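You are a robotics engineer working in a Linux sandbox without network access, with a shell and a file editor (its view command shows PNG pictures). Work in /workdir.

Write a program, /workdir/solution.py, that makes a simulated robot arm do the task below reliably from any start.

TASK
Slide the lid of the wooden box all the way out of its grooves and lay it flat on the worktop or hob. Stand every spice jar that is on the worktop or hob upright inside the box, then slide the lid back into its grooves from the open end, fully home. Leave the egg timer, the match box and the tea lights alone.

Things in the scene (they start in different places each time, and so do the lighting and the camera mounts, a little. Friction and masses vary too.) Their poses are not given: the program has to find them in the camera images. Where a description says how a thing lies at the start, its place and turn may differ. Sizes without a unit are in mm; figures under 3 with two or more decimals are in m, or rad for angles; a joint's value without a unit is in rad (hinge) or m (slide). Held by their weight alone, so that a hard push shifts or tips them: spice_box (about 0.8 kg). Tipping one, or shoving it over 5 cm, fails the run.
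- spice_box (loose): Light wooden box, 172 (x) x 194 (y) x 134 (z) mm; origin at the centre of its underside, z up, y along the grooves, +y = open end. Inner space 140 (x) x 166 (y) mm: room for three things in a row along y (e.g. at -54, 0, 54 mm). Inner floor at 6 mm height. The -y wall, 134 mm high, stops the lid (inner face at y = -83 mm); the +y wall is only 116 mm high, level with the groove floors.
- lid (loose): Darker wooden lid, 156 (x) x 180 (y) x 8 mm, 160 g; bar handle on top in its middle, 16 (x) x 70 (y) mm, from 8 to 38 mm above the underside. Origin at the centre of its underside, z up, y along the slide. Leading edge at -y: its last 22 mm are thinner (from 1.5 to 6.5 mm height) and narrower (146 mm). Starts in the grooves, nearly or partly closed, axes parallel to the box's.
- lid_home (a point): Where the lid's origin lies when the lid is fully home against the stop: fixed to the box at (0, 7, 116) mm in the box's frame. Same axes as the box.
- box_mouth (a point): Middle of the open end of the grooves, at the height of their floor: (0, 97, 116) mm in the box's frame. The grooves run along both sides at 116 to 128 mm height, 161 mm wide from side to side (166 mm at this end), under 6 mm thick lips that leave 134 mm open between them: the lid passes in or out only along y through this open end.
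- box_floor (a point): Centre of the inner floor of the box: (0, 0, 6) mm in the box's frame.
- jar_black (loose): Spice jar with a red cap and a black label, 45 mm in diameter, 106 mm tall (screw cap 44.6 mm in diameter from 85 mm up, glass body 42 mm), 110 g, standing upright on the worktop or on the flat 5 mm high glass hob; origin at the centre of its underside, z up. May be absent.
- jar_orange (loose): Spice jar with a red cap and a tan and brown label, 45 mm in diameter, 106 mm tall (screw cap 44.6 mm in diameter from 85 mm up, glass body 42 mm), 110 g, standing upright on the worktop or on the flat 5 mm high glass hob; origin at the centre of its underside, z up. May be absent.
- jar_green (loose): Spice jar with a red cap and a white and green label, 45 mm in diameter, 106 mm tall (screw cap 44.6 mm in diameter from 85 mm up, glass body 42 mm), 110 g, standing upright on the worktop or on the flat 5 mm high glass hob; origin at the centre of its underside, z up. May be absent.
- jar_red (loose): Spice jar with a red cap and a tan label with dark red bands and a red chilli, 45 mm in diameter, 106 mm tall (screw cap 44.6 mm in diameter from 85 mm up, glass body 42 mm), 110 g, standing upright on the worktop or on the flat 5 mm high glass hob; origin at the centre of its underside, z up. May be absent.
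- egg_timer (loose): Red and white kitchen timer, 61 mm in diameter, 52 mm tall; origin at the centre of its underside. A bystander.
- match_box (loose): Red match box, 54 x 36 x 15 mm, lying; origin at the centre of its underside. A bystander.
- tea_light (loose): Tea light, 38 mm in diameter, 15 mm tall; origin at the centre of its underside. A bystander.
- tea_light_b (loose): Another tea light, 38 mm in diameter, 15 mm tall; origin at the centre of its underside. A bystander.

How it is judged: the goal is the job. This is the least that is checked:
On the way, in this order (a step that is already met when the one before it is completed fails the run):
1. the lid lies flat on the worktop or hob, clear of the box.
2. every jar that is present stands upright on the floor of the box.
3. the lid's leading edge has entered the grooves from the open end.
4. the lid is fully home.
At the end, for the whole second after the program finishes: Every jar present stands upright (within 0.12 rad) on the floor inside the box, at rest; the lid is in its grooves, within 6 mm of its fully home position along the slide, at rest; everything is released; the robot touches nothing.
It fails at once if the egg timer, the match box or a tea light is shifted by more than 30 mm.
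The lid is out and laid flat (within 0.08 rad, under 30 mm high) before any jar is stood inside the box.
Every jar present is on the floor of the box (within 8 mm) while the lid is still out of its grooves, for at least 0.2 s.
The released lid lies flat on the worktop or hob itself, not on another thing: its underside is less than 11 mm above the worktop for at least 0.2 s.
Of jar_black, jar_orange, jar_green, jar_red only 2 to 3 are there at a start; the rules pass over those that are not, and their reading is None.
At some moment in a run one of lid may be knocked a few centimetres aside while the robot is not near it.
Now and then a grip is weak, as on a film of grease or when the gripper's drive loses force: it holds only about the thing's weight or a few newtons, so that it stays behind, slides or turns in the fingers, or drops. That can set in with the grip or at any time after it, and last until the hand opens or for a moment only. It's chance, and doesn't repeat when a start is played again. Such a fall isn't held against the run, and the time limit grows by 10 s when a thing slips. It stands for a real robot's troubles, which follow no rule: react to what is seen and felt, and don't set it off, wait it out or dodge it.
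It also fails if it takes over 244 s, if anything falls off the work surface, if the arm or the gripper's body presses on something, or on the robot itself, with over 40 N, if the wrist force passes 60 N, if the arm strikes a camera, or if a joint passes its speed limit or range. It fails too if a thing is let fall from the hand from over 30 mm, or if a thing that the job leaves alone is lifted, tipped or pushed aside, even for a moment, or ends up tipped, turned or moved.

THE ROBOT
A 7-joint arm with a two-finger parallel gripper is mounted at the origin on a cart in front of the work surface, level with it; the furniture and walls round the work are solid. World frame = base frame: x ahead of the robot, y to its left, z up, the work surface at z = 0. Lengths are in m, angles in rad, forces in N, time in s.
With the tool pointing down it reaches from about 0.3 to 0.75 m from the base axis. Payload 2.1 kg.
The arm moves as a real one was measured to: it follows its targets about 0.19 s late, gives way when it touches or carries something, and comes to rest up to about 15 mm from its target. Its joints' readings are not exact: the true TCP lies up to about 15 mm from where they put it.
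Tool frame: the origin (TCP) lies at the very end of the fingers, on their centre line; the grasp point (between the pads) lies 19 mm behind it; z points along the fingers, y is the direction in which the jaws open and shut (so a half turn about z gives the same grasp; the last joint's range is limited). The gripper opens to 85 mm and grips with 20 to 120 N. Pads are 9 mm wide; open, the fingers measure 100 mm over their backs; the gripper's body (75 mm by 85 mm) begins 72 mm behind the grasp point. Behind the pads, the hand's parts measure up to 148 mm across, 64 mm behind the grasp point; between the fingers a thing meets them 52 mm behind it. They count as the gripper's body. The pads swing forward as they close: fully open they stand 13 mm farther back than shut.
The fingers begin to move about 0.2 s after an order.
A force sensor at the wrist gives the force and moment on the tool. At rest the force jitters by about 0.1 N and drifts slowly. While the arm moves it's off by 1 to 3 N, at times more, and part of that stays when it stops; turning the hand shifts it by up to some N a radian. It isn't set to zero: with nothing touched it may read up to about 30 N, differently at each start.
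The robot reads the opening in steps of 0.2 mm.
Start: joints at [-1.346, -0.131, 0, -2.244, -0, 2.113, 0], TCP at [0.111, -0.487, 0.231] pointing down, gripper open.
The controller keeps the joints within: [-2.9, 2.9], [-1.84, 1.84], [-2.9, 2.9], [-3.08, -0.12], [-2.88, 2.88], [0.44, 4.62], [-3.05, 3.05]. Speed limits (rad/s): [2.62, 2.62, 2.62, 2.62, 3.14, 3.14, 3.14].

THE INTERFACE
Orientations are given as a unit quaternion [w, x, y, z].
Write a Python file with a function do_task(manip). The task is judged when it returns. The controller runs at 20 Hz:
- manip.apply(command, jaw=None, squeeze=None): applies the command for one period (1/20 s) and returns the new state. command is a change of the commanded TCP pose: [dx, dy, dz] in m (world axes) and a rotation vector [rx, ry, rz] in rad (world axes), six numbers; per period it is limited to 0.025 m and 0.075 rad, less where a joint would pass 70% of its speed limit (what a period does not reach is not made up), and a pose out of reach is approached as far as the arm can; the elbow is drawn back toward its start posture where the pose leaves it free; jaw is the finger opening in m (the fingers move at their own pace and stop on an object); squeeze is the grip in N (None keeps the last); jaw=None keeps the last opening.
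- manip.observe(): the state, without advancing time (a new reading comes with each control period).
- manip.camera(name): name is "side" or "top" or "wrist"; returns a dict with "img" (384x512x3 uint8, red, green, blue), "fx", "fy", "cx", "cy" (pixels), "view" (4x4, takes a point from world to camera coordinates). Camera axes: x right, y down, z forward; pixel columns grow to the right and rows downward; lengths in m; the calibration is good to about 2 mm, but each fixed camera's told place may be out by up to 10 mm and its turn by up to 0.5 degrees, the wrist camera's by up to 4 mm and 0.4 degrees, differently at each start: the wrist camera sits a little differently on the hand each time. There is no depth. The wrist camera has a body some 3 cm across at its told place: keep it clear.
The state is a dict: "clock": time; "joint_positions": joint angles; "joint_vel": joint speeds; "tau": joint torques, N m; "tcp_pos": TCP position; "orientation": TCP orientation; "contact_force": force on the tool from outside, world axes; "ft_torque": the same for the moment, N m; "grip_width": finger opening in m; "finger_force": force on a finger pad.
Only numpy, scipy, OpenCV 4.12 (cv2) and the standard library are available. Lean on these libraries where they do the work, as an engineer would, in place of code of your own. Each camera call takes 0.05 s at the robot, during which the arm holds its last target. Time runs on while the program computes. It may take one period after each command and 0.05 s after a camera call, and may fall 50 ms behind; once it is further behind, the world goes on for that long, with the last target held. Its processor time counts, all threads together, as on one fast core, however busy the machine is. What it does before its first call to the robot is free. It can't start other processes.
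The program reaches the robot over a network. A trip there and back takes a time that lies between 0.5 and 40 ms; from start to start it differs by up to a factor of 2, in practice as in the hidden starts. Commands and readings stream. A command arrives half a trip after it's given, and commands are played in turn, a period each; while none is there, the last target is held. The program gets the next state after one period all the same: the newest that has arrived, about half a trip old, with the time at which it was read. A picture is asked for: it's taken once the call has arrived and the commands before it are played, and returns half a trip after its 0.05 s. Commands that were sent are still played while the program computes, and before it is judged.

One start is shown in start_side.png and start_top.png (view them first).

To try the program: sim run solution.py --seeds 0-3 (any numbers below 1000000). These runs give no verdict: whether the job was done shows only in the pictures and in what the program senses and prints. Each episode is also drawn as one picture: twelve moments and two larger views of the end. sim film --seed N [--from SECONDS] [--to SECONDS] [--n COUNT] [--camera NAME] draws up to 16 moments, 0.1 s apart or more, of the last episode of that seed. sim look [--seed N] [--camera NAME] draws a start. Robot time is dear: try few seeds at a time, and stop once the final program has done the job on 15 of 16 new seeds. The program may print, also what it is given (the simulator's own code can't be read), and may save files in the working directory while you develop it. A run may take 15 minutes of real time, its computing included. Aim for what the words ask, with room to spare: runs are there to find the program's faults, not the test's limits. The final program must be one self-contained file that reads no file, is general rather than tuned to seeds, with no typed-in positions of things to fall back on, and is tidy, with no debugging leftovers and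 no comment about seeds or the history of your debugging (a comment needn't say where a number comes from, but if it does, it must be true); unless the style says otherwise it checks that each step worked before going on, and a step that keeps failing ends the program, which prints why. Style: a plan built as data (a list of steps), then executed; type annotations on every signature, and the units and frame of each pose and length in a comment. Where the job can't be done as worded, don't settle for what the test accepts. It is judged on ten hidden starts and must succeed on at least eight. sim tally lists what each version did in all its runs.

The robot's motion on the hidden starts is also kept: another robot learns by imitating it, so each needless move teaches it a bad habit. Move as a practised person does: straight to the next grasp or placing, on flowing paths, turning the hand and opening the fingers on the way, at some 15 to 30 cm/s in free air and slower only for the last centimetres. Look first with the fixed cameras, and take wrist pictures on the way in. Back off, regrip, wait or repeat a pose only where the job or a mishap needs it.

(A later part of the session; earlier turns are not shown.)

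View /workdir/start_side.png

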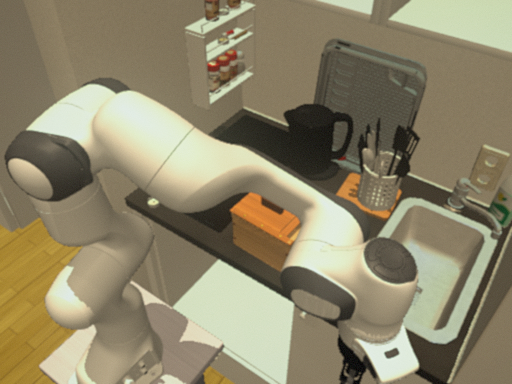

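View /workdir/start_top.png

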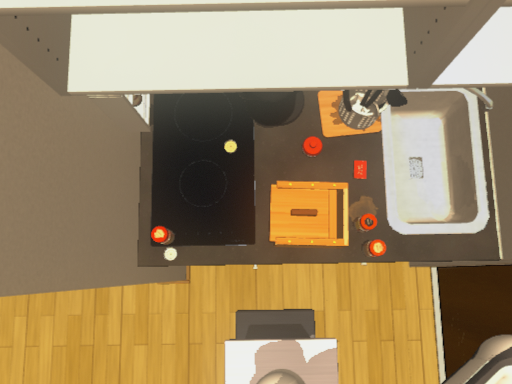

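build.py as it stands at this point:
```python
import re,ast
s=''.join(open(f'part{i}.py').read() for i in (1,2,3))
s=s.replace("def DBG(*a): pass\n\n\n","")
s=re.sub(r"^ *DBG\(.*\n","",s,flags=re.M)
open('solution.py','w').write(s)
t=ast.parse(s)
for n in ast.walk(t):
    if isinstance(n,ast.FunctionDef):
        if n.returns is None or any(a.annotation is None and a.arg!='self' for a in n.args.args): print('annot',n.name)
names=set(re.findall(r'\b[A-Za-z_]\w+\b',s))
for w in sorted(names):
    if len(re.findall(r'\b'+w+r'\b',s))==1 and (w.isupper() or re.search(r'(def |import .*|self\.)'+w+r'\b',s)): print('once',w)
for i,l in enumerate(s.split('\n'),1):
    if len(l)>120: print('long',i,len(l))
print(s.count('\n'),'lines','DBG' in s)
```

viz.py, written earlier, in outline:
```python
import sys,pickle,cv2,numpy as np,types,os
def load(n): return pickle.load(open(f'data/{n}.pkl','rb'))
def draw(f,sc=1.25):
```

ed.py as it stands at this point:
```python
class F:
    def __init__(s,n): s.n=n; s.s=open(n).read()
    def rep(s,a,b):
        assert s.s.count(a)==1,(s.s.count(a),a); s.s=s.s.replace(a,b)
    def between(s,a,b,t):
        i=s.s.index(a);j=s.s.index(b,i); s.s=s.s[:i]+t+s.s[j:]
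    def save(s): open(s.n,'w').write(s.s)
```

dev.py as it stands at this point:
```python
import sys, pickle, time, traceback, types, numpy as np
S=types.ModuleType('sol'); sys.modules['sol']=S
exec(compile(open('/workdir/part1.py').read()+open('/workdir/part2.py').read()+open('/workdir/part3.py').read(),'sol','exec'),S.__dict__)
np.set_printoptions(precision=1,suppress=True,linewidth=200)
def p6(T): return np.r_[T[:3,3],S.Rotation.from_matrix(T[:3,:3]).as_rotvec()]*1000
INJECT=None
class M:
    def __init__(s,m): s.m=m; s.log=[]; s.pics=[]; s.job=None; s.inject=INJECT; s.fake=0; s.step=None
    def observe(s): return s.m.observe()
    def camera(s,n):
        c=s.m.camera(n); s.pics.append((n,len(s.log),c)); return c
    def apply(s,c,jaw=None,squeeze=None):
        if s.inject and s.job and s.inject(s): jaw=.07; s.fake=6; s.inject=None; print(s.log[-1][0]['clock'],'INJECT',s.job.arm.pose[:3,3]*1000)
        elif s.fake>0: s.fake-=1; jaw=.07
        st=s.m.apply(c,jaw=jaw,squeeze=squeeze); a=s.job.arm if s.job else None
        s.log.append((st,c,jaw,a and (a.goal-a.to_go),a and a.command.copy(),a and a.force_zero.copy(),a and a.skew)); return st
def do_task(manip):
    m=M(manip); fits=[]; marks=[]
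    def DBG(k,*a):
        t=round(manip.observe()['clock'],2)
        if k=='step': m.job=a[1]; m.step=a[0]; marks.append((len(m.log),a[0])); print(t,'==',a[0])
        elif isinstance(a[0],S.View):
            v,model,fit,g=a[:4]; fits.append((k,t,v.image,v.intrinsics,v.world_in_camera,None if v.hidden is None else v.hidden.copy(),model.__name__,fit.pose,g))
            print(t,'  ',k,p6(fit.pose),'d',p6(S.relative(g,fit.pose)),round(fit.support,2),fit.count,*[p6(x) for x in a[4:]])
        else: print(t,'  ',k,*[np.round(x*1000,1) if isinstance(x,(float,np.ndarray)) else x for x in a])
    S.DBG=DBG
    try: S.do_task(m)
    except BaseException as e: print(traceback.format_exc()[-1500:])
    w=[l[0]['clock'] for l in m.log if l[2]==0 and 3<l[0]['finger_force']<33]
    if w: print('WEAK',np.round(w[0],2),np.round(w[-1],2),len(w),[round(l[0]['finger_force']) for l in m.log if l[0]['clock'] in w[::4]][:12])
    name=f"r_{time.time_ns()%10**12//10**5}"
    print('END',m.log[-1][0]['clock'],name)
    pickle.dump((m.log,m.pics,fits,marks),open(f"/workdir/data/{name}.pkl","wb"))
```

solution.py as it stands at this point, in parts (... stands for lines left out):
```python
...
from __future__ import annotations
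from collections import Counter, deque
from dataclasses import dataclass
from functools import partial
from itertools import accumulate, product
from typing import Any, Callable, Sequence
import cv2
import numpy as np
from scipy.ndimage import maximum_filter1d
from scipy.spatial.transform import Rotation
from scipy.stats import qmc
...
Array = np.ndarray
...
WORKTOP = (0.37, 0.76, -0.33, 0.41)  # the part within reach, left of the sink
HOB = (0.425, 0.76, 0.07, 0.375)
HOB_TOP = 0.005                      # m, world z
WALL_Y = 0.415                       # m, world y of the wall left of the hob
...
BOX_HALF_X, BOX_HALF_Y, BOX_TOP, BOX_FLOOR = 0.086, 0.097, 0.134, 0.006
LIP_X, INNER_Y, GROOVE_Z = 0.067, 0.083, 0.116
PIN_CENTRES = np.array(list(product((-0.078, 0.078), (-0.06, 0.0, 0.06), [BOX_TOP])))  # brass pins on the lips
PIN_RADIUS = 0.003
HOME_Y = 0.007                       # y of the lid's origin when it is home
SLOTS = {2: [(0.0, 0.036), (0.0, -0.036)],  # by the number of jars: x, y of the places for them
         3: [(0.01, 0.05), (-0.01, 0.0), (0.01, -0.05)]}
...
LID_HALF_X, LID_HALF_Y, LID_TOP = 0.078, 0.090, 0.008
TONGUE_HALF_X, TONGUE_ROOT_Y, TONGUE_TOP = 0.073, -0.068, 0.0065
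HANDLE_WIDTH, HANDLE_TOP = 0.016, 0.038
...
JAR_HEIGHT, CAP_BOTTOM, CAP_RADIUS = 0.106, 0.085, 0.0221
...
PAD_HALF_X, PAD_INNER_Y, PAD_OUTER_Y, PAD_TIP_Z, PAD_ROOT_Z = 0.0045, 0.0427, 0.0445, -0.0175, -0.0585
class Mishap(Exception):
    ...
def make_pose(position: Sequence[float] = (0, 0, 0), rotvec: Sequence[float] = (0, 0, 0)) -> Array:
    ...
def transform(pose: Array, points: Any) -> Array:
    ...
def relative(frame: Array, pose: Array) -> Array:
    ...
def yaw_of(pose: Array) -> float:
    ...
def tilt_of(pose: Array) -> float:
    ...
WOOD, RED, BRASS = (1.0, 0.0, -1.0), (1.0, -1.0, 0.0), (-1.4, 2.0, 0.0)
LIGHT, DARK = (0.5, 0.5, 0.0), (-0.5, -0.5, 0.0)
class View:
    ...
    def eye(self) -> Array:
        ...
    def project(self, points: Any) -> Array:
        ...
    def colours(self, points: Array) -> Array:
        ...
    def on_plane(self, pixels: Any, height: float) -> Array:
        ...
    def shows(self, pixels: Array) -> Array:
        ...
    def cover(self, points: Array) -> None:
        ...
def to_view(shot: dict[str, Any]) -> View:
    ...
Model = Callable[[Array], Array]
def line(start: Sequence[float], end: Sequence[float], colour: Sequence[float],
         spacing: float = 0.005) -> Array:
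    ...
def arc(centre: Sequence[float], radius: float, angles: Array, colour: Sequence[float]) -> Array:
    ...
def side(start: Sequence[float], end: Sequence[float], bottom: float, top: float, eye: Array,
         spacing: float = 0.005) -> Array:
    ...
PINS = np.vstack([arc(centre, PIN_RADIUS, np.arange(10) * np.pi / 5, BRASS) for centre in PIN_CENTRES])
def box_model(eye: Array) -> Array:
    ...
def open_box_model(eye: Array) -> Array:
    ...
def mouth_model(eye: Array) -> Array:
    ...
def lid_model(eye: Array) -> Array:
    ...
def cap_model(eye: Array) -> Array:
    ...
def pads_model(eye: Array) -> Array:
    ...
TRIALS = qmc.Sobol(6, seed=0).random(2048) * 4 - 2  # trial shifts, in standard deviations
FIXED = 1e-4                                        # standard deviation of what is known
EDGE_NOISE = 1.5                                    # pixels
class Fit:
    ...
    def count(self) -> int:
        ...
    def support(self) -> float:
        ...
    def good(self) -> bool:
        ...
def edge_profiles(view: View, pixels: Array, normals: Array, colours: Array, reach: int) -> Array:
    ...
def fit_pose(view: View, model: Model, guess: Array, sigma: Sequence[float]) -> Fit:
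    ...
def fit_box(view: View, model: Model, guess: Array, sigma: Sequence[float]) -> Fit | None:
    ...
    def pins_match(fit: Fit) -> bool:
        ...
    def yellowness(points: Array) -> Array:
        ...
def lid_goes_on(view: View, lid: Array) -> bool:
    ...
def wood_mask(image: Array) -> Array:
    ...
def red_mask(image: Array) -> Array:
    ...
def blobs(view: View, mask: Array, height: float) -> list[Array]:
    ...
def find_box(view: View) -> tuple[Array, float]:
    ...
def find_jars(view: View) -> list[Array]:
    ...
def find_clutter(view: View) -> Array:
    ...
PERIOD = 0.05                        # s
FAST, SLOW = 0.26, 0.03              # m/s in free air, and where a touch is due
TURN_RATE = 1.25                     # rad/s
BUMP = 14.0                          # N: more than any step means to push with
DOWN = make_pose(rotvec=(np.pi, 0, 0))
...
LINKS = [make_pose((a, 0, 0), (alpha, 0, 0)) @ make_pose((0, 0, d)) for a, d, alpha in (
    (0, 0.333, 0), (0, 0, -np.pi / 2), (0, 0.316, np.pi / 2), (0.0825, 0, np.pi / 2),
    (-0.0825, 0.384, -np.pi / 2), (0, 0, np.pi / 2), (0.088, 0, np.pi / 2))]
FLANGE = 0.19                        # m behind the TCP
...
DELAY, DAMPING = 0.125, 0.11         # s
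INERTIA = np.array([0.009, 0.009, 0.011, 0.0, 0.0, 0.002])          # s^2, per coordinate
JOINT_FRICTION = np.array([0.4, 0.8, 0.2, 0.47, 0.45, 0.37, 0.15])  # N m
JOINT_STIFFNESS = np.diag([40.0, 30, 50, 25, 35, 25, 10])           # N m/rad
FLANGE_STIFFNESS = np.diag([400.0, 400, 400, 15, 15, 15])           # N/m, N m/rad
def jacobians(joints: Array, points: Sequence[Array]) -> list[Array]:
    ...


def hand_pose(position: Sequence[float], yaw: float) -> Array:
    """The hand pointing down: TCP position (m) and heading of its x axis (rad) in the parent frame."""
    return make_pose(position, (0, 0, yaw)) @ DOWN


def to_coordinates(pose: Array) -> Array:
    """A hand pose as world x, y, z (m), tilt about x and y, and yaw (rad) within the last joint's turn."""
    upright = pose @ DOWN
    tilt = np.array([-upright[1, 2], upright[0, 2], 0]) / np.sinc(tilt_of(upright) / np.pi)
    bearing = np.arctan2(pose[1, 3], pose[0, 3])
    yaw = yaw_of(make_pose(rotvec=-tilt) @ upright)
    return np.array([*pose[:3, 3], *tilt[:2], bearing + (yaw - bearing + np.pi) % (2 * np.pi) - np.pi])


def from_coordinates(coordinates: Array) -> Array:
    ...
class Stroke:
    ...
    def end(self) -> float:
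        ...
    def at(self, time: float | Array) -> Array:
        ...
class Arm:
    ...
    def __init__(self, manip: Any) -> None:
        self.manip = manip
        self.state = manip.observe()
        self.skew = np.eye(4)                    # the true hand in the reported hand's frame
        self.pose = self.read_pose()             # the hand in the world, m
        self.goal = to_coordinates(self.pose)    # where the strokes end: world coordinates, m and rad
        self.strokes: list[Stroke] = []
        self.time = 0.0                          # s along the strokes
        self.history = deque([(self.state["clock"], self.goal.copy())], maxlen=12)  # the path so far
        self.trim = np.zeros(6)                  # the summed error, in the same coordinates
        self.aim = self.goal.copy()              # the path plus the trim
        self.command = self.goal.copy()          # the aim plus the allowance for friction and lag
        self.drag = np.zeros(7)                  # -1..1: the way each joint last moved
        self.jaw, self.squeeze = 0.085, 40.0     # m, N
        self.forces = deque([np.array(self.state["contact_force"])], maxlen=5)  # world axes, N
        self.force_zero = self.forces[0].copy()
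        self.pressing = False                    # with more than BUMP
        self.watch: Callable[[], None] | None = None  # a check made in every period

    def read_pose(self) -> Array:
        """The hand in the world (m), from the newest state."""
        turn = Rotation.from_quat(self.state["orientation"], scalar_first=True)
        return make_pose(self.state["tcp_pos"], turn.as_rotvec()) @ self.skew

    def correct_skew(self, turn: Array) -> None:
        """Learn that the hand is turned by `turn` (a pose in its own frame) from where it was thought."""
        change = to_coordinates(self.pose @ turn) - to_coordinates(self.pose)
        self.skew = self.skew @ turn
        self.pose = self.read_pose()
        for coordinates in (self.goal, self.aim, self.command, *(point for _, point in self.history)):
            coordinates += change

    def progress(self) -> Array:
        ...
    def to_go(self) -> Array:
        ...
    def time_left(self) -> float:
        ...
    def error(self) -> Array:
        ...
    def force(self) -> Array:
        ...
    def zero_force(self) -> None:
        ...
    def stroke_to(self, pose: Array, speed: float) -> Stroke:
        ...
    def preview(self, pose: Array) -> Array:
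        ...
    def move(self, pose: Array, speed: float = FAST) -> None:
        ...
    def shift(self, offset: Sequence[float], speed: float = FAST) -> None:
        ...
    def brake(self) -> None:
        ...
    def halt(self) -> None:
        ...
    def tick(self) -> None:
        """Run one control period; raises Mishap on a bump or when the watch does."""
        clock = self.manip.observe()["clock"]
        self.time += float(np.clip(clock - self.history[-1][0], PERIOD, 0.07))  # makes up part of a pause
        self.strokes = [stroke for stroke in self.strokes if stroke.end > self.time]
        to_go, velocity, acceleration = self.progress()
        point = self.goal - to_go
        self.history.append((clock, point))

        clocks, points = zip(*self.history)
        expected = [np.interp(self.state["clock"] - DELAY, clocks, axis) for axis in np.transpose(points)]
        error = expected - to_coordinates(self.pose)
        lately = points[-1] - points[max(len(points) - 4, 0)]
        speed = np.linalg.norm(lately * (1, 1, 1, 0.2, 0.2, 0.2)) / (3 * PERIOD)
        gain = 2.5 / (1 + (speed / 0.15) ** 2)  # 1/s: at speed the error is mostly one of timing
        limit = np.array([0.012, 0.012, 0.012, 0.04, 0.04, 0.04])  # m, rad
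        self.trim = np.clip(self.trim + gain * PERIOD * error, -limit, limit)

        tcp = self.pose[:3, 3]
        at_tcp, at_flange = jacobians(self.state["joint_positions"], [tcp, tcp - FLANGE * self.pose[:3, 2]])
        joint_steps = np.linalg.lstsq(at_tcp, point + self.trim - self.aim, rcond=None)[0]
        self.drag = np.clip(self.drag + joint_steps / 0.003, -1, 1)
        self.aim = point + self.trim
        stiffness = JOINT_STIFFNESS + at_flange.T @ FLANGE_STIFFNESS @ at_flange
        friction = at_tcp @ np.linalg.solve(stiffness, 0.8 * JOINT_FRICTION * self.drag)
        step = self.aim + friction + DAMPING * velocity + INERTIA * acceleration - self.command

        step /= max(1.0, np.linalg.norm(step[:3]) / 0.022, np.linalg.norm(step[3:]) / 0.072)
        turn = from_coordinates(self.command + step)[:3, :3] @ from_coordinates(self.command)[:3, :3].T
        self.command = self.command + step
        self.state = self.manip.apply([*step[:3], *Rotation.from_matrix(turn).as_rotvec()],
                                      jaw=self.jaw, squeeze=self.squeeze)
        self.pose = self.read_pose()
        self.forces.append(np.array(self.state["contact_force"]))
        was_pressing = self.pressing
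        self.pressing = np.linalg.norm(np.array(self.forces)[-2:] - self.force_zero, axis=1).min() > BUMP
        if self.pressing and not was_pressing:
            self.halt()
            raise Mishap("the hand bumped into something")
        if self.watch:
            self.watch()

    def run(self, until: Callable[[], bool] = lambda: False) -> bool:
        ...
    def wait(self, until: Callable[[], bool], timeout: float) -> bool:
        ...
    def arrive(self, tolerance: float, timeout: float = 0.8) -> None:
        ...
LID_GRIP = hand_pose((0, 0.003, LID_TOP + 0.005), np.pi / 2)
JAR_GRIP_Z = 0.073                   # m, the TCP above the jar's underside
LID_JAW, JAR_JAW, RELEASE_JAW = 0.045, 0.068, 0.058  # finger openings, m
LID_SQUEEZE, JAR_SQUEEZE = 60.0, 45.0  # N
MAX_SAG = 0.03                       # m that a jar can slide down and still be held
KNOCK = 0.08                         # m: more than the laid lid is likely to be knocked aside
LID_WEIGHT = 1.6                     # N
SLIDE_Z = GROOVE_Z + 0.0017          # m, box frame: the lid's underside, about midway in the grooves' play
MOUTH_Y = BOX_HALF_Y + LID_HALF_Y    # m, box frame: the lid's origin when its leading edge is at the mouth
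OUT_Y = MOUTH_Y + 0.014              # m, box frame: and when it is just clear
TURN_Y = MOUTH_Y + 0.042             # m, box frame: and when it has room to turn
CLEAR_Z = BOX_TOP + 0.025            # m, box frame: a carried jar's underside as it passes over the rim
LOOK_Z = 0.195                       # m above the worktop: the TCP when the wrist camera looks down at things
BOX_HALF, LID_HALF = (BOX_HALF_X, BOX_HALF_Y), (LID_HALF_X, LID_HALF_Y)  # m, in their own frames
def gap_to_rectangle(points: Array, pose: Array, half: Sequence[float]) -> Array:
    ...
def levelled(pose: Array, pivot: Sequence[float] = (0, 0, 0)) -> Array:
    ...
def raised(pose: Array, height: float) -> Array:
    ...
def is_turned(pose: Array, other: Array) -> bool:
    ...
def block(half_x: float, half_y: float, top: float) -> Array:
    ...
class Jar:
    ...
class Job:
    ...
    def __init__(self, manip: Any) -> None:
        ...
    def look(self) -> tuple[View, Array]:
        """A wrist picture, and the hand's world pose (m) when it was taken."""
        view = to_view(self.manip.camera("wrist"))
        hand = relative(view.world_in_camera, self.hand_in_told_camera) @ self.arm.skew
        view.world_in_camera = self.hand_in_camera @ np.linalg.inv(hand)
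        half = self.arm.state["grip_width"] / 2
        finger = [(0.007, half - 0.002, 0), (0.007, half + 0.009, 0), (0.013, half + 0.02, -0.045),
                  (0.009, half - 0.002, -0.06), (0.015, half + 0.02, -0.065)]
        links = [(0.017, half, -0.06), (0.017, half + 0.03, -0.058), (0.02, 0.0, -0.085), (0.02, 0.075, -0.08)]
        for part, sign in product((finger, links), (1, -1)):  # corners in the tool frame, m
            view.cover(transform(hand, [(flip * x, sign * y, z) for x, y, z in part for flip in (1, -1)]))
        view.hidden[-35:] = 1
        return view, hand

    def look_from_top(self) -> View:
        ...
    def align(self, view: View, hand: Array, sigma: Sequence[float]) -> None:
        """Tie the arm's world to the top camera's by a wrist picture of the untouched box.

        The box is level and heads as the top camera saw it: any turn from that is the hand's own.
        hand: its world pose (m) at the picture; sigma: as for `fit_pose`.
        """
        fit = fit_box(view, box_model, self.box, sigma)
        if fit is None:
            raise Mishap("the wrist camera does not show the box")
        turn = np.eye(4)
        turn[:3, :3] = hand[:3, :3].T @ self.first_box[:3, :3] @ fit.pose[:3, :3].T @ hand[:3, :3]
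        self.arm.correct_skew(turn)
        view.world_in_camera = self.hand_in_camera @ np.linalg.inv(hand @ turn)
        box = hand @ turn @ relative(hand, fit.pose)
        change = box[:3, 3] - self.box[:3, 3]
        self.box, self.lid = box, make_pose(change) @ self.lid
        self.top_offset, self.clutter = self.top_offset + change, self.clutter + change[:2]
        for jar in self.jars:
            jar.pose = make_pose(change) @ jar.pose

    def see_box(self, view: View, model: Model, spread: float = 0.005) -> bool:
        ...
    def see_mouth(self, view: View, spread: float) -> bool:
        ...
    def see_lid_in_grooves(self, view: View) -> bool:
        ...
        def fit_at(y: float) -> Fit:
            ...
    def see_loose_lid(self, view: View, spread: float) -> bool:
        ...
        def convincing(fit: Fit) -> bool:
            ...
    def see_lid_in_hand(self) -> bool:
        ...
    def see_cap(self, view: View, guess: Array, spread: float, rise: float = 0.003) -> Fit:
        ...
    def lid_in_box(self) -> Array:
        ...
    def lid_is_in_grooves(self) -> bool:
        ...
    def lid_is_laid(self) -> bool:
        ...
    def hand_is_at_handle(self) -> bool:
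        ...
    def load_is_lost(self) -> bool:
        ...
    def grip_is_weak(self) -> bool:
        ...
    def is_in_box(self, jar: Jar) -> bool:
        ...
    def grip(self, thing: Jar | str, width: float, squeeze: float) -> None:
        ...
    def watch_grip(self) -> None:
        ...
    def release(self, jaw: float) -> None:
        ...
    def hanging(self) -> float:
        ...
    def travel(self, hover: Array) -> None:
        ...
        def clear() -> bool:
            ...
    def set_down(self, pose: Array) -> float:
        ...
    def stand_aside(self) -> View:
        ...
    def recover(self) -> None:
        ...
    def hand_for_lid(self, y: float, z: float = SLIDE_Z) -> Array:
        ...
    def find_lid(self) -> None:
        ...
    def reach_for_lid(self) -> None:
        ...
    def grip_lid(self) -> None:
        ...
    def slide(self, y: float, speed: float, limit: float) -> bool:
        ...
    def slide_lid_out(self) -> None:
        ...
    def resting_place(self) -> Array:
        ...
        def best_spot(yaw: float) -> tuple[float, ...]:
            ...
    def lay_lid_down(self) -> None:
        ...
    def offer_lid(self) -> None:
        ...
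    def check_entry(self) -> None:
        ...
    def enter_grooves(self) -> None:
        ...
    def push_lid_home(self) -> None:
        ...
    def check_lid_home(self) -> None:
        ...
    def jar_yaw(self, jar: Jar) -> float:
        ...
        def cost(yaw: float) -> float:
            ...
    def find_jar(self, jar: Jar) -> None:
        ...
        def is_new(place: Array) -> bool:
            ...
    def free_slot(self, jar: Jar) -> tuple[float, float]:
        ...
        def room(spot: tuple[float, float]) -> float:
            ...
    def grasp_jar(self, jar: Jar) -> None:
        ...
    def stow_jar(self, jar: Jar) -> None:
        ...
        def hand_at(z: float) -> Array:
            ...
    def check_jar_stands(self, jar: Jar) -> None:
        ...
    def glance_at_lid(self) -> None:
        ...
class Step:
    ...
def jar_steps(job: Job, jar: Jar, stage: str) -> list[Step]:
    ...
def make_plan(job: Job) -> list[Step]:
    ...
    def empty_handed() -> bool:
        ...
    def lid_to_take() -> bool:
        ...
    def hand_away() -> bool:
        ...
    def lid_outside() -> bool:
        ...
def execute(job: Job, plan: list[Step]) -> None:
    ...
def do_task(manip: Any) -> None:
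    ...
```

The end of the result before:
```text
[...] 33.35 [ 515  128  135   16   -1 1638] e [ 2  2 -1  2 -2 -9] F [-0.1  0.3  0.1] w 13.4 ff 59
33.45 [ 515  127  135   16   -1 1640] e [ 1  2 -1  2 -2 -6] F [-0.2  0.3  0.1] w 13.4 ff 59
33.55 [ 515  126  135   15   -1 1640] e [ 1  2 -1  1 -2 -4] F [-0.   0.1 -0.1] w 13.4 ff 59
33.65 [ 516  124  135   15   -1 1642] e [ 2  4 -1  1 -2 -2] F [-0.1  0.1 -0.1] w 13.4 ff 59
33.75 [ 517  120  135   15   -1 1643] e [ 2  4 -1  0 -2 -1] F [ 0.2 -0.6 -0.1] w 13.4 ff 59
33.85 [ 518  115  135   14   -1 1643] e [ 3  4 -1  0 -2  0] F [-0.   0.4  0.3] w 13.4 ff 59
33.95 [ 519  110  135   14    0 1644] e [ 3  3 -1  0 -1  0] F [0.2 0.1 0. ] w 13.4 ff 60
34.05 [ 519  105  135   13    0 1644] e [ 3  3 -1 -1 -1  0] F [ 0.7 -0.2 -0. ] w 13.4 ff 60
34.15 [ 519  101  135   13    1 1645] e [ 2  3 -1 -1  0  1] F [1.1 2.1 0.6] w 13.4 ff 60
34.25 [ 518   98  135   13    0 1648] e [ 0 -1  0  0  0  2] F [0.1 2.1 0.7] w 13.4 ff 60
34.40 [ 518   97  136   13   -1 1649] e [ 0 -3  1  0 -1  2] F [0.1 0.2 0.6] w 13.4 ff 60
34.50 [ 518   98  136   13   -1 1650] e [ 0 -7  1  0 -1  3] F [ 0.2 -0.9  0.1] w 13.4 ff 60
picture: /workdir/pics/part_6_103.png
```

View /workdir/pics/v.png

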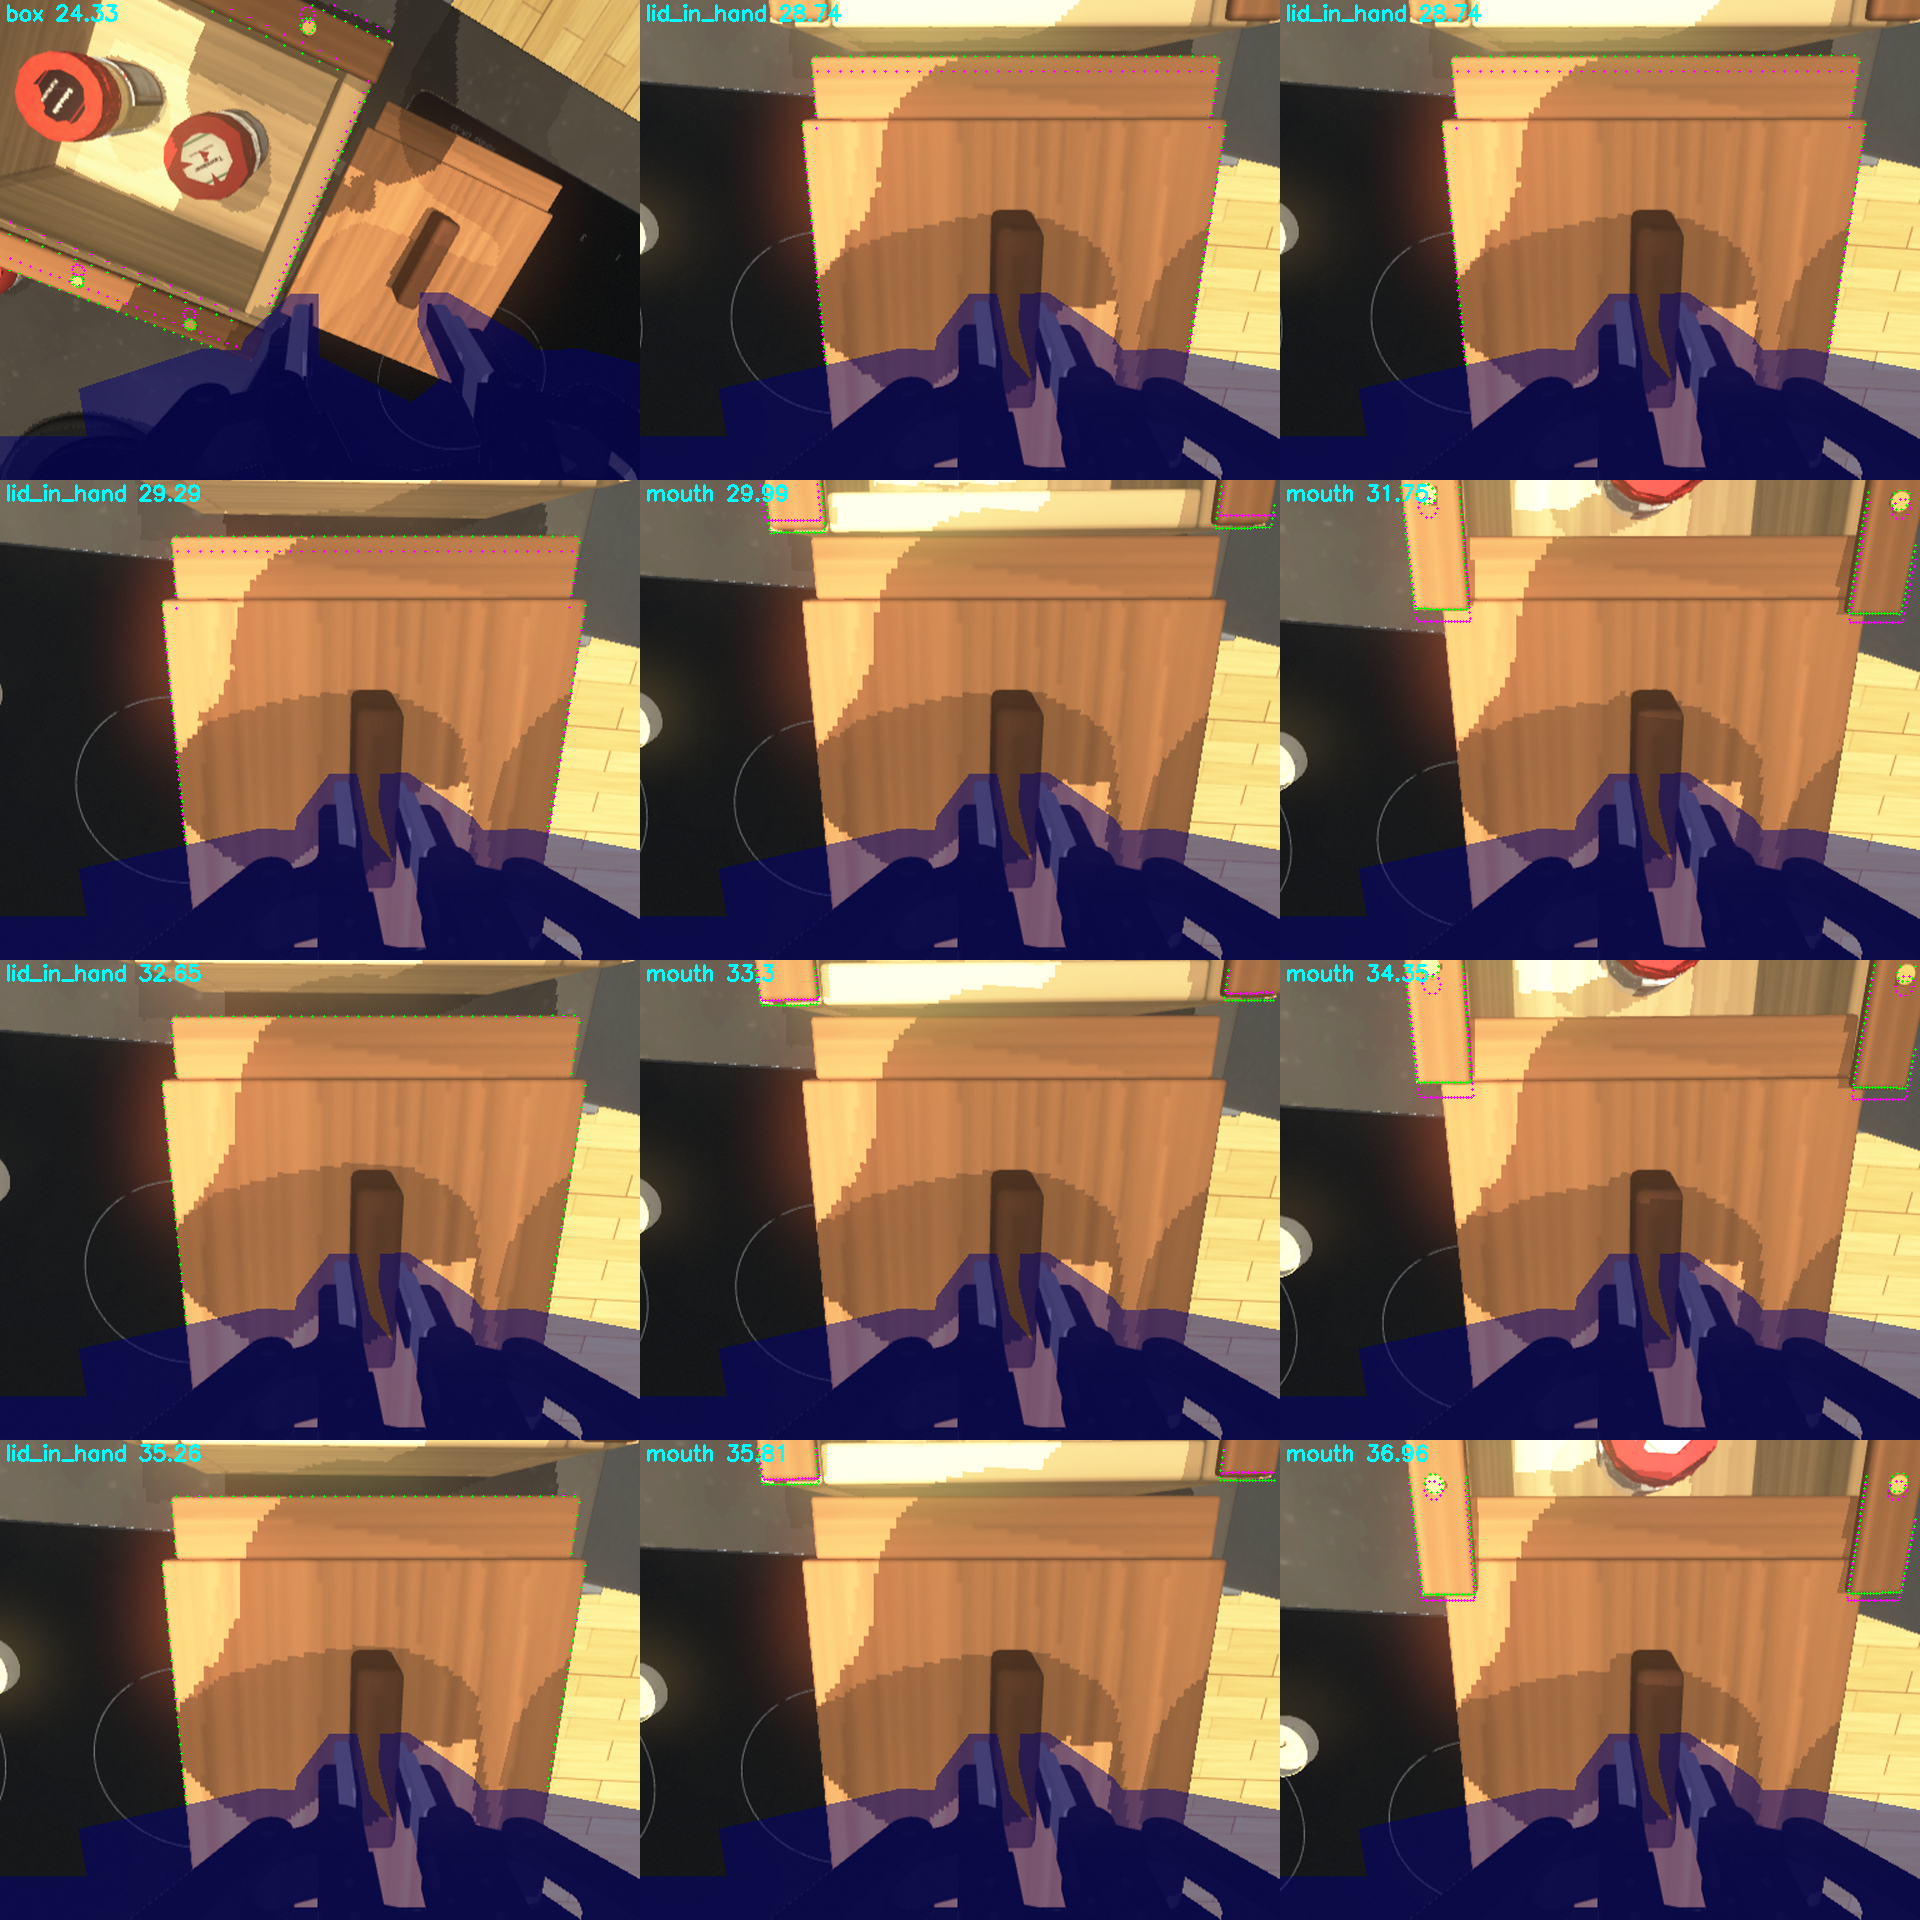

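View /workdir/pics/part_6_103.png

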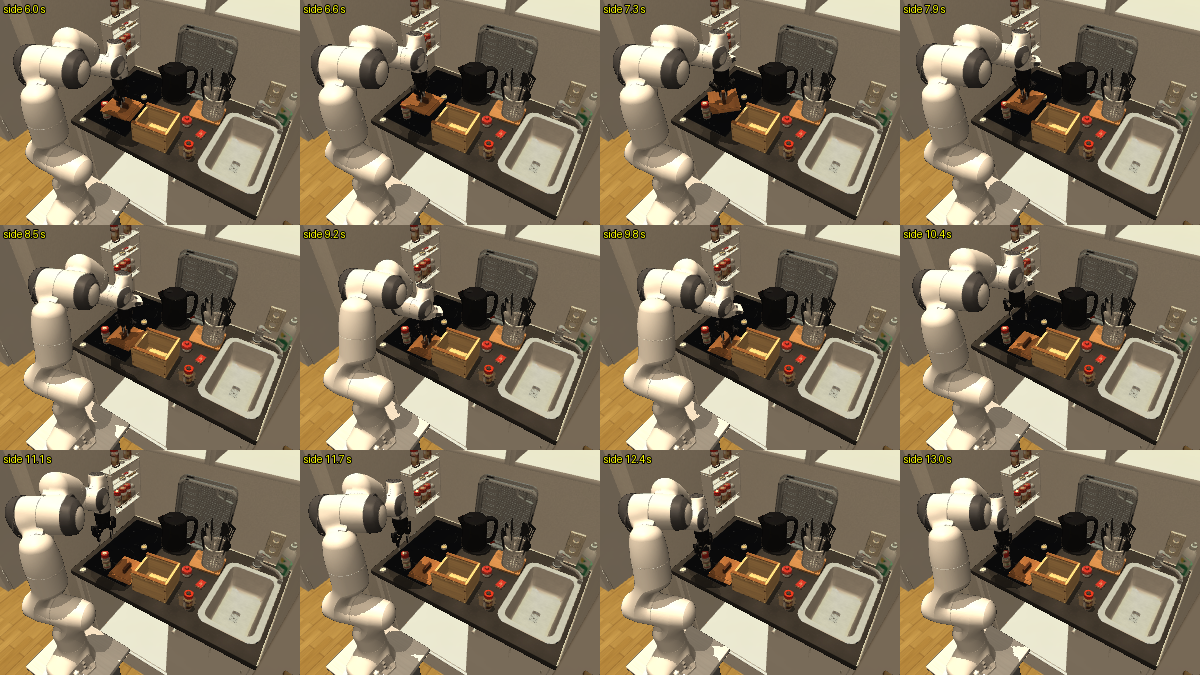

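```bash
cd /workdir; python3 build.py | tail -4; md5sum solution.py; sim run solution.py --seeds 400-405 2>&1 | tee fin6.txt | grep -v 'drawn\|printed' | sed 's/(forces.*limit)//'
```

```text
once annotations
once do_task
once numpy
1419 lines False
1447c06f1442ded8e105504bbd512ab1  solution.py
seed 400: ran (38.01 s, 0.05 s of it while the program computed)
  peaks : {'wrist_N': 5.4, 'joint_speed': 0.22}
    Done: 3 jars stand in the box and the lid is home.
seed 401: ran (32.54 s, 0.17 s of it while the program computed)
  peaks : {'wrist_N': 6.27, 'joint_speed': 0.31}
    Done: 2 jars stand in the box and the lid is home.
seed 402: ran (35.93 s)
  peaks : {'wrist_N': 6.85, 'joint_speed': 0.25}
    closing the box, bring the lid to the mouth: the lid sits badly in the fingers
    Done: 2 jars stand in the box and the lid is home.
seed 403: ran (59.82 s)
  peaks : {'wrist_N': 6.93, 'joint_speed': 0.51}
    stowing jar 3, stand it in the box: it is not between the fingers
    closing the box, enter the grooves: the lid caught at the mouth
    closing the box, enter the grooves: the lid caught at the mouth
    closing the box, enter the grooves: the lid caught at the mouth
    Done: 3 jars stand in the box and the lid is home.
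seed 404: ran (38.68 s, 0.05 s of it while the program computed)
  peaks : {'wrist_N': 5.96, 'joint_speed': 0.25}
    Done: 3 jars stand in the box and the lid is home.
seed 405: ran (38.03 s)
  peaks : {'wrist_N': 5.65, 'joint_speed': 0.25}
    Done: 3 jars stand in the box and the lid is home.
6 run
```

```bash
cd /workdir; cp $(ls pics/film_*_403.png | tail -1) pics/keep403.png; sim film --seed 403 --from 39 --to 56 --n 16 --camera wrist; sim run dev.py --seeds 403 > out.txt; grep 'park\|box \[' out.txt | head -3; sed -n '/glance/,$p' out.txt | cut -c1-170
```

View /workdir/pics/part_7_403.png

```text
picture: /workdir/pics/part_7_403.png
    2.76    box [518.3 -70.6   5.5 -17.1   3.4 120. ] d [  4.6  -3.9   5.5 -16.9   4.2  31.8] 0.97 168
    3.11    box [518.8 -67.4   4.7  -4.1  -2.4  88.4] d [ 0.4  0.1 -0.5 -4.2 -2.2  0.2] 0.91 132
    6.02    park [   11.9   519.8   130.5 -1482.6]
    31.1 == glance at it
    31.15 == reach for the lid
    32.41    box [519.9 -65.1   6.5  -1.3   0.3  93.3] d [ 2.6  2.7  1.6 -1.3  0.3  3.1] 0.96 87
    33.96 == grip the handle
    34.46 == bring the lid to the mouth
    36.67    lid_in_hand [499.1 131.8 123.9 -19.3  14.8  91. ] d [ -0.   -6.1  -1.  -12.    0.1   1.8] 1.0 95 [ -2.4 197.9 117.5 -18.6  15.7  -2.3]
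    37.02    mouth [520.4 -61.9   4.9   0.   -0.   99.7] d [ 0.8  3.  -1.6  0.  -0.   6.3] 0.52 29
    37.02    mouth [524.5 -65.9   5.8   0.   -0.  142.4] d [-0.2  2.5 -0.6  0.  -0.  -0.9] 0.49 22
    37.02    mouth [519.  -62.1   5.1   0.    0.   83.5] d [ 3.9  6.9 -1.4  0.   0.  40.2] 0.46 26
    37.02    mouth [529.3 -68.6   6.3   0.    0.  190.9] d [-0.4  2.9 -0.2  0.   0.  -2.5] 0.74 20
    37.02    mouth [512.4 -70.    6.2   0.   -0.   -4.9] d [ 1.5  3.2 -0.3  0.  -0.   1.8] 0.79 23
    37.17 == enter the grooves
    38.02    mouth [520.2 -64.8   4.6   0.   -0.  107.1] d [ 0.3  0.2 -1.9  0.  -0.  13.8] 0.87 97
    closing the box, enter the grooves: the lid caught at the mouth
    38.57 == bring the lid to the mouth
    38.92    lid_in_hand [496.  138.9 123.8  11.6   1.  103.7] d [-0.1 -0.   0.3  5.5  0.  -0. ] 1.0 95 [ -2.3 205.1 119.2  11.7   0.4  -3.4]
    39.52    mouth [519.9 -64.3   4.7   0.   -0.  104.3] d [-0.2  0.5  0.1 -0.   0.  -2.8] 0.78 35
    39.67 == enter the grooves
    40.58    mouth [520.2 -66.4   4.6   0.    0.   95.5] d [ 0.1 -2.1 -0.1 -0.   0.  -8.8] 0.88 90
    closing the box, enter the grooves: the lid caught at the mouth
    41.12 == bring the lid to the mouth
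    41.48    lid_in_hand [501.6 137.8 121.9   1.2  -5.4 104. ] d [0.  0.  0.  0.6 0.  0.1] 1.0 95 [  1.  205.  117.3   0.9  -5.4   8.6]
    42.08    mouth [520.1 -65.9   4.7   0.    0.   93.7] d [-0.1  0.4  0.1 -0.   0.  -1.7] 0.8 35
    42.53 == enter the grooves
    43.38    mouth [520.9 -68.2   4.3   0.    0.  113.2] d [ 0.6 -2.3 -0.3  0.  -0.  19.5] 0.91 104
    43.93    park [  0.  529.8 155.5  92.1]
    45.48    touch 0.9
    47.34    box [519.7 -71.8   4.9  -0.   -0.4 105.4] d [-1.6 -3.5  0.6 -0.  -0.4 -7.9] 0.82 169
    closing the box, enter the grooves: the lid caught at the mouth
    47.34 == reach for the lid
    48.04    box [520.4 -70.    4.2  -0.2  -0.5 109.1] d [ 1.   1.8 -0.7 -0.3 -0.4  3.8] 0.94 98
    49.65 == grip the handle
    50.15 == bring the lid to the mouth
    51.35    lid_in_hand [499.8 134.9 124.   -4.3  -9.3 109.2] d [ 0.4  1.   0.2  2.5 -0.1  3.7] 1.0 93 [  1.8 205.9 119.8  -4.8  -9.1   0.1]
    51.8    mouth [521.5 -66.9   4.3  -0.   -0.  120.2] d [ 1.4  2.9  0.1 -0.  -0.  11. ] 0.77 50
    52.45 == enter the grooves
    53.46    mouth [520.7 -68.2   4.4  -0.   -0.  113.1] d [-0.9 -1.2  0.1 -0.  -0.  -7. ] 0.92 122
    53.46 == push the lid home
    55.16    stop [ -1.    5.  118.2]
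    55.51 == check that it is home
    56.41    box [518.7 -72.9   4.7  -0.2  -0.5 113.5] d [-2.5 -4.4  0.3 -0.3 -0.5  0.4] 0.91 164
    Done: 3 jars stand in the box and the lid is home.
    WEAK 12.92 12.97 2 [17]
    END 56.3583 r_2374378
seed 403 drawn, picture: /workdir/pics/film_106_403.png
1 run
```

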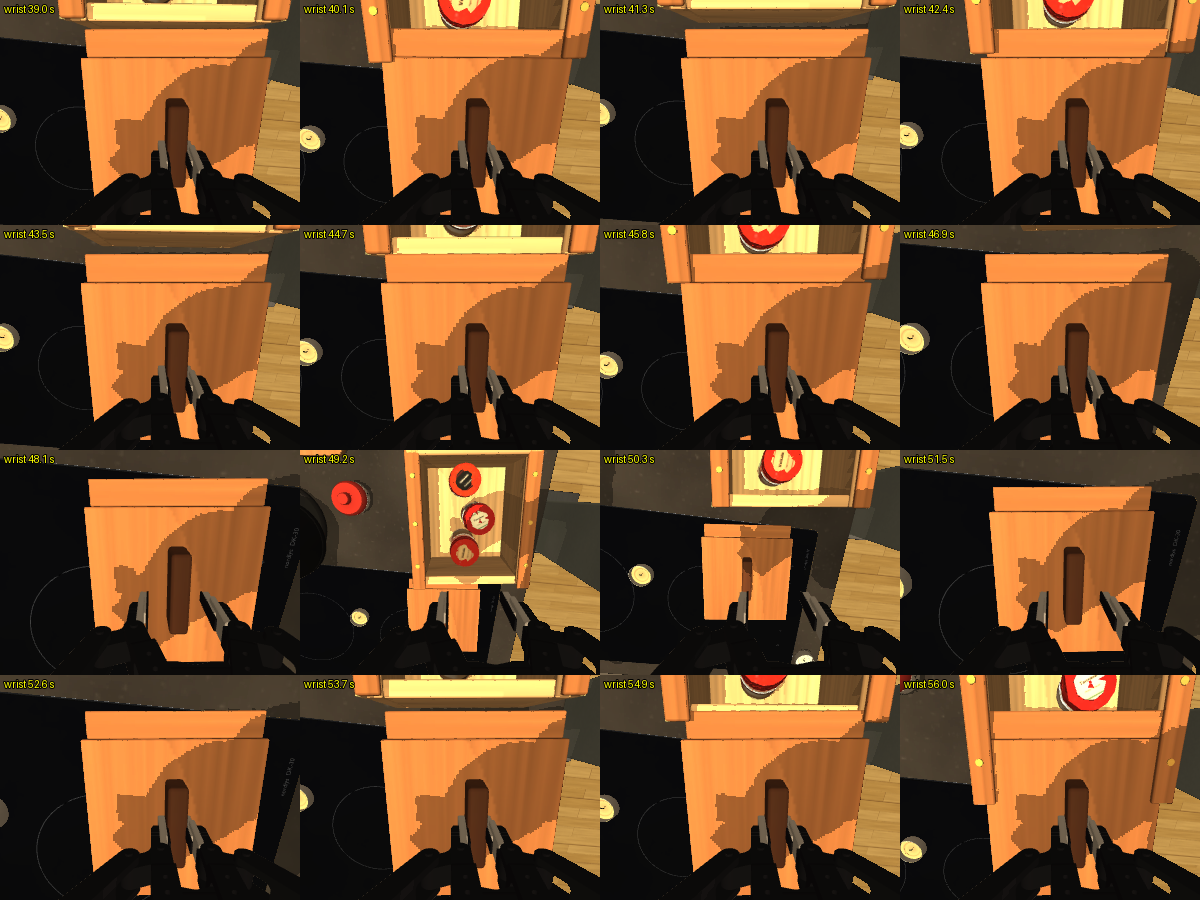

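```bash
cd /workdir; cat > sk.py <<'E'
import glob
from viz import *
np.set_printoptions(precision=1,suppress=True)
# free refit of level things: residual tilt against bearing and hand yaw
for n in ['r_8686486','r_2374378','r_5970263','r_7643841','r_8212994','r_8227510','r_8067875']:
    log,pics,fits,marks=load(n); print(n)
    for f in fits:
        if f[0]=='box' and f[6]=='open_box_model':
            v=S.View(*f[2:6]); fit=S.fit_pose(v,S.open_box_model,S.levelled(f[7]),(.001,.001,.001,.002,.002,.002))
            for _ in range(4): fit=S.fit_pose(v,S.open_box_model,fit.pose,(.001,.001,.001,.012,.012,.003))
            l=min(log,key=lambda l:abs(l[0]['clock']-f[1])); p=l[0]['tcp_pos']
            R=S.Rotation.from_quat(l[0]['orientation'],scalar_first=True).as_matrix()
            z=fit.pose[:3,2]; print('  bearing %.2f yaw %.2f'%(np.arctan2(p[1],p[0]),np.arctan2(R[1,0],R[0,0])),'tilt',np.array([-z[1],z[0]])*1000,fit.count)
E
python3 sk.py
```

```text
r_8686486
  bearing -0.06 yaw 1.67 tilt [-1.6 -0.9] 133
  bearing -0.23 yaw 1.69 tilt [-6.1 -3.7] 124
  bearing 0.11 yaw 0.52 tilt [-13.9 -11.3] 100
r_2374378
  bearing -0.00 yaw 1.68 tilt [-7.5 -0.3] 127
  bearing -0.10 yaw 1.66 tilt [ 1.6 -8.8] 189
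  bearing -0.24 yaw 1.70 tilt [-4.7 -9.2] 117
  bearing 0.15 yaw 0.40 tilt [-12.7   9.7] 86
  bearing -0.07 yaw 1.71 tilt [  2.5 -14.2] 176
  bearing 0.11 yaw 1.72 tilt [-4.9 -8.3] 99
r_5970263
  bearing -0.06 yaw 1.67 tilt [-0.6 -7.6] 138
  bearing -0.23 yaw 1.69 tilt [-4.6 -6.1] 116
  bearing 0.11 yaw 1.69 tilt [-3.6 -7.1] 75
r_7643841
  bearing -0.05 yaw 1.47 tilt [-3.   4.5] 129
  bearing -0.18 yaw 1.46 tilt [ 5.  21.4] 136
  bearing 0.10 yaw 1.48 tilt [-2.7 -5. ] 67
r_8212994
  bearing -0.04 yaw 1.48 tilt [ 0.4 -5.9] 113
  bearing -0.12 yaw 1.47 tilt [ 6.7 -6.2] 171
  bearing -0.25 yaw 1.50 tilt [ -6.3 -14.2] 91
  bearing 0.08 yaw 1.50 tilt [-1.6  8.5] 76
r_8227510
  bearing -0.06 yaw 1.58 tilt [-0.  -7.2] 169
  bearing -0.16 yaw 1.58 tilt [ 3.7 -6.9] 206
  bearing -0.27 yaw 1.60 tilt [ -1.2 -14.1] 135
  bearing 0.12 yaw 1.60 tilt [2.5 0.4] 90
r_8067875
  bearing -0.19 yaw 1.49 tilt [-7.9 -6.9] 157
  bearing -0.35 yaw 1.51 tilt [ -3.4 -12.8] 146
  bearing 0.04 yaw 1.51 tilt [-4.  -6.6] 97
```

```bash
cd /workdir; cp solution.py sol_v15.py; python3 - <<'E'
from ed import F
f=F('part2.py')
f.rep("        self.skew = np.eye(4)                    # the true hand in the reported hand's frame\n",
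"        self.skew = np.eye(3)                    # from the reported hand to the true one, in `swing`'s axes\n")
f.rep('''def to_coordinates(''','''def swing(position: Array) -> Array:
    """The rotation about the base's axis that faces a world position (m)."""
    return Rotation.from_euler("z", np.arctan2(position[1], position[0])).as_matrix()


def to_coordinates(''')
f.between("    def read_pose(","        for coordinates in (self.goal",'''    def skew_at(self, position: Array) -> Array:
        """The skew in world axes with the hand at a world position (m): it swings round with the arm."""
        axes = swing(position)
        return axes @ self.skew @ axes.T

    def corrected(self, reported: Array) -> Array:
        """The hand's world pose (m) when the joints report that one."""
        pose = reported.copy()
        pose[:3, :3] = self.skew_at(pose[:3, 3]) @ pose[:3, :3]
        return pose

    def read_pose(self) -> Array:
        """The hand in the world (m), from the newest state."""
        turn = Rotation.from_quat(self.state["orientation"], scalar_first=True)
        return self.corrected(make_pose(self.state["tcp_pos"], turn.as_rotvec()))

    def correct_skew(self, turn: Array) -> None:
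        """Learn that the hand is turned by `turn` (3x3, world axes) from where it was thought."""
        before, axes = to_coordinates(self.pose), swing(self.pose[:3, 3])
        self.skew = axes.T @ turn @ axes @ self.skew
        self.pose = self.read_pose()
        change = to_coordinates(self.pose) - before
''')
f.rep('''        turn = from_coordinates(self.command + step)[:3, :3] @ from_coordinates(self.command)[:3, :3].T
''','''        old, new = (self.skew_at(c[:3]).T @ from_coordinates(c)[:3, :3] for c in (self.command, self.command + step))
''')
f.rep("Rotation.from_matrix(turn).as_rotvec()],\n                                      jaw","Rotation.from_matrix(new @ old.T).as_rotvec()],\n                                      jaw")
f.save()
f=F('part3.py')
f.rep("hand = relative(view.world_in_camera, self.hand_in_told_camera) @ self.arm.skew","hand = self.arm.corrected(relative(view.world_in_camera, self.hand_in_told_camera))")
f.between("        turn = np.eye(4)\n","        change = box[:3, 3]",'''        turn = self.first_box[:3, :3] @ fit.pose[:3, :3].T
        self.arm.correct_skew(turn)
        true_hand = hand.copy()
        true_hand[:3, :3] = turn @ hand[:3, :3]
        view.world_in_camera = self.hand_in_camera @ np.linalg.inv(true_hand)
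        box = true_hand @ relative(hand, fit.pose)
''')
f.save()
f=F('dev.py')
f.rep("a and a.skew))","a and np.linalg.solve(a.pose*0+S.make_pose(st['tcp_pos'],S.Rotation.from_quat(st['orientation'],scalar_first=True).as_rotvec()),a.corrected(S.make_pose(st['tcp_pos'],S.Rotation.from_quat(st['orientation'],scalar_first=True).as_rotvec())))))")
f.save()
E
python3 build.py | tail -3; sim run dev.py --seeds 403 > out.txt; head -14 out.txt | cut -c1-170; sed -n '/glance/,$p' out.txt | cut -c1-170
```

```text
once do_task
once numpy
1437 lines False
seed 403: ran (41.53 s, 0.05 s of it while the program computed)
  peaks (forces smoothed over 0.04 s; joint_speed as a share of its limit): {'wrist_N': 6.97, 'joint_speed': 0.52}
  printed:
    0.11 == reach for the lid
    2.76    box [518.3 -70.6   5.5 -17.1   3.4 120. ] d [  4.6  -3.9   5.5 -16.9   4.2  31.8] 0.97 168
    3.11    box [519.  -67.4   4.7  -4.   -2.6  88.5] d [ 0.7  0.1 -0.5 -4.1 -2.4  0.3] 0.9 131
    3.81 == grip the handle
    4.31 == slide the lid out
    6.02    lid_in_hand [498.4 135.8 125.6  -9.   -9.8  93.5] d [ 0.3  2.8  1.8 -8.9  0.   4. ] 1.0 92 [ -2.2 203.3 121.   -9.4  -9.4   5.3]
    6.02 == lay the lid down
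    6.02    park [   11.9   520.    130.6 -1482.6]
    9.12    touch 0.0
    9.47 == grasp it
    12.72 == stand it in the box
    30.1 == glance at it
    30.15 == reach for the lid
    31.41    box [518.1 -64.    5.8  -0.3   0.3  90.5] d [ 0.4  4.2  1.  -0.3  0.3  0.4] 0.96 86
    32.96 == grip the handle
    33.46 == bring the lid to the mouth
    35.67    lid_in_hand [497.8 136.2 122.6   1.8  12.6  90.1] d [-0.4 -3.7 -1.2  4.1  0.   3.2] 0.99 93 [ -2.2 201.2 116.8   2.4  12.5  -0.5]
    36.07    mouth [519.6 -62.6   4.9   0.   -0.   91.6] d [ 1.5  1.2 -0.9  0.  -0.   1.1] 0.64 36
    36.07    mouth [520.6 -61.6   4.7   0.   -0.  103.8] d [ -2.    6.   -1.1   0.   -0.  -36.7] 0.66 38
    36.07    mouth [518.6 -61.9   4.9   0.    0.   81.9] d [ 5.2  6.  -0.9  0.   0.  41.3] 0.62 36
    36.07    mouth [528.8 -68.3   5.7   0.    0.  187.2] d [ 0.7  1.9 -0.1  0.   0.  -3.3] 0.69 20
    36.07    mouth [511.5 -70.3   5.5   0.   -0.   -8.2] d [ 2.2  1.8 -0.3  0.  -0.   1.2] 0.83 24
    36.22 == enter the grooves
    37.22    mouth [519.8 -62.9   4.6   0.   -0.   95.5] d [ 1.7  0.8 -1.2  0.  -0.   5. ] 0.88 119
    37.22 == push the lid home
    38.92    stop [  0.2   5.1 118.2]
    39.27 == check that it is home
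    40.17    box [518.9 -67.4   4.7  -0.6  -0.6  86. ] d [-1.3 -4.3  0.2 -0.6 -0.5 -9.5] 0.93 168
    Done: 3 jars stand in the box and the lid is home.
    END 40.1167 r_4139383
seed 403 drawn, picture: /workdir/pics/film_107_403.png
1 run
```

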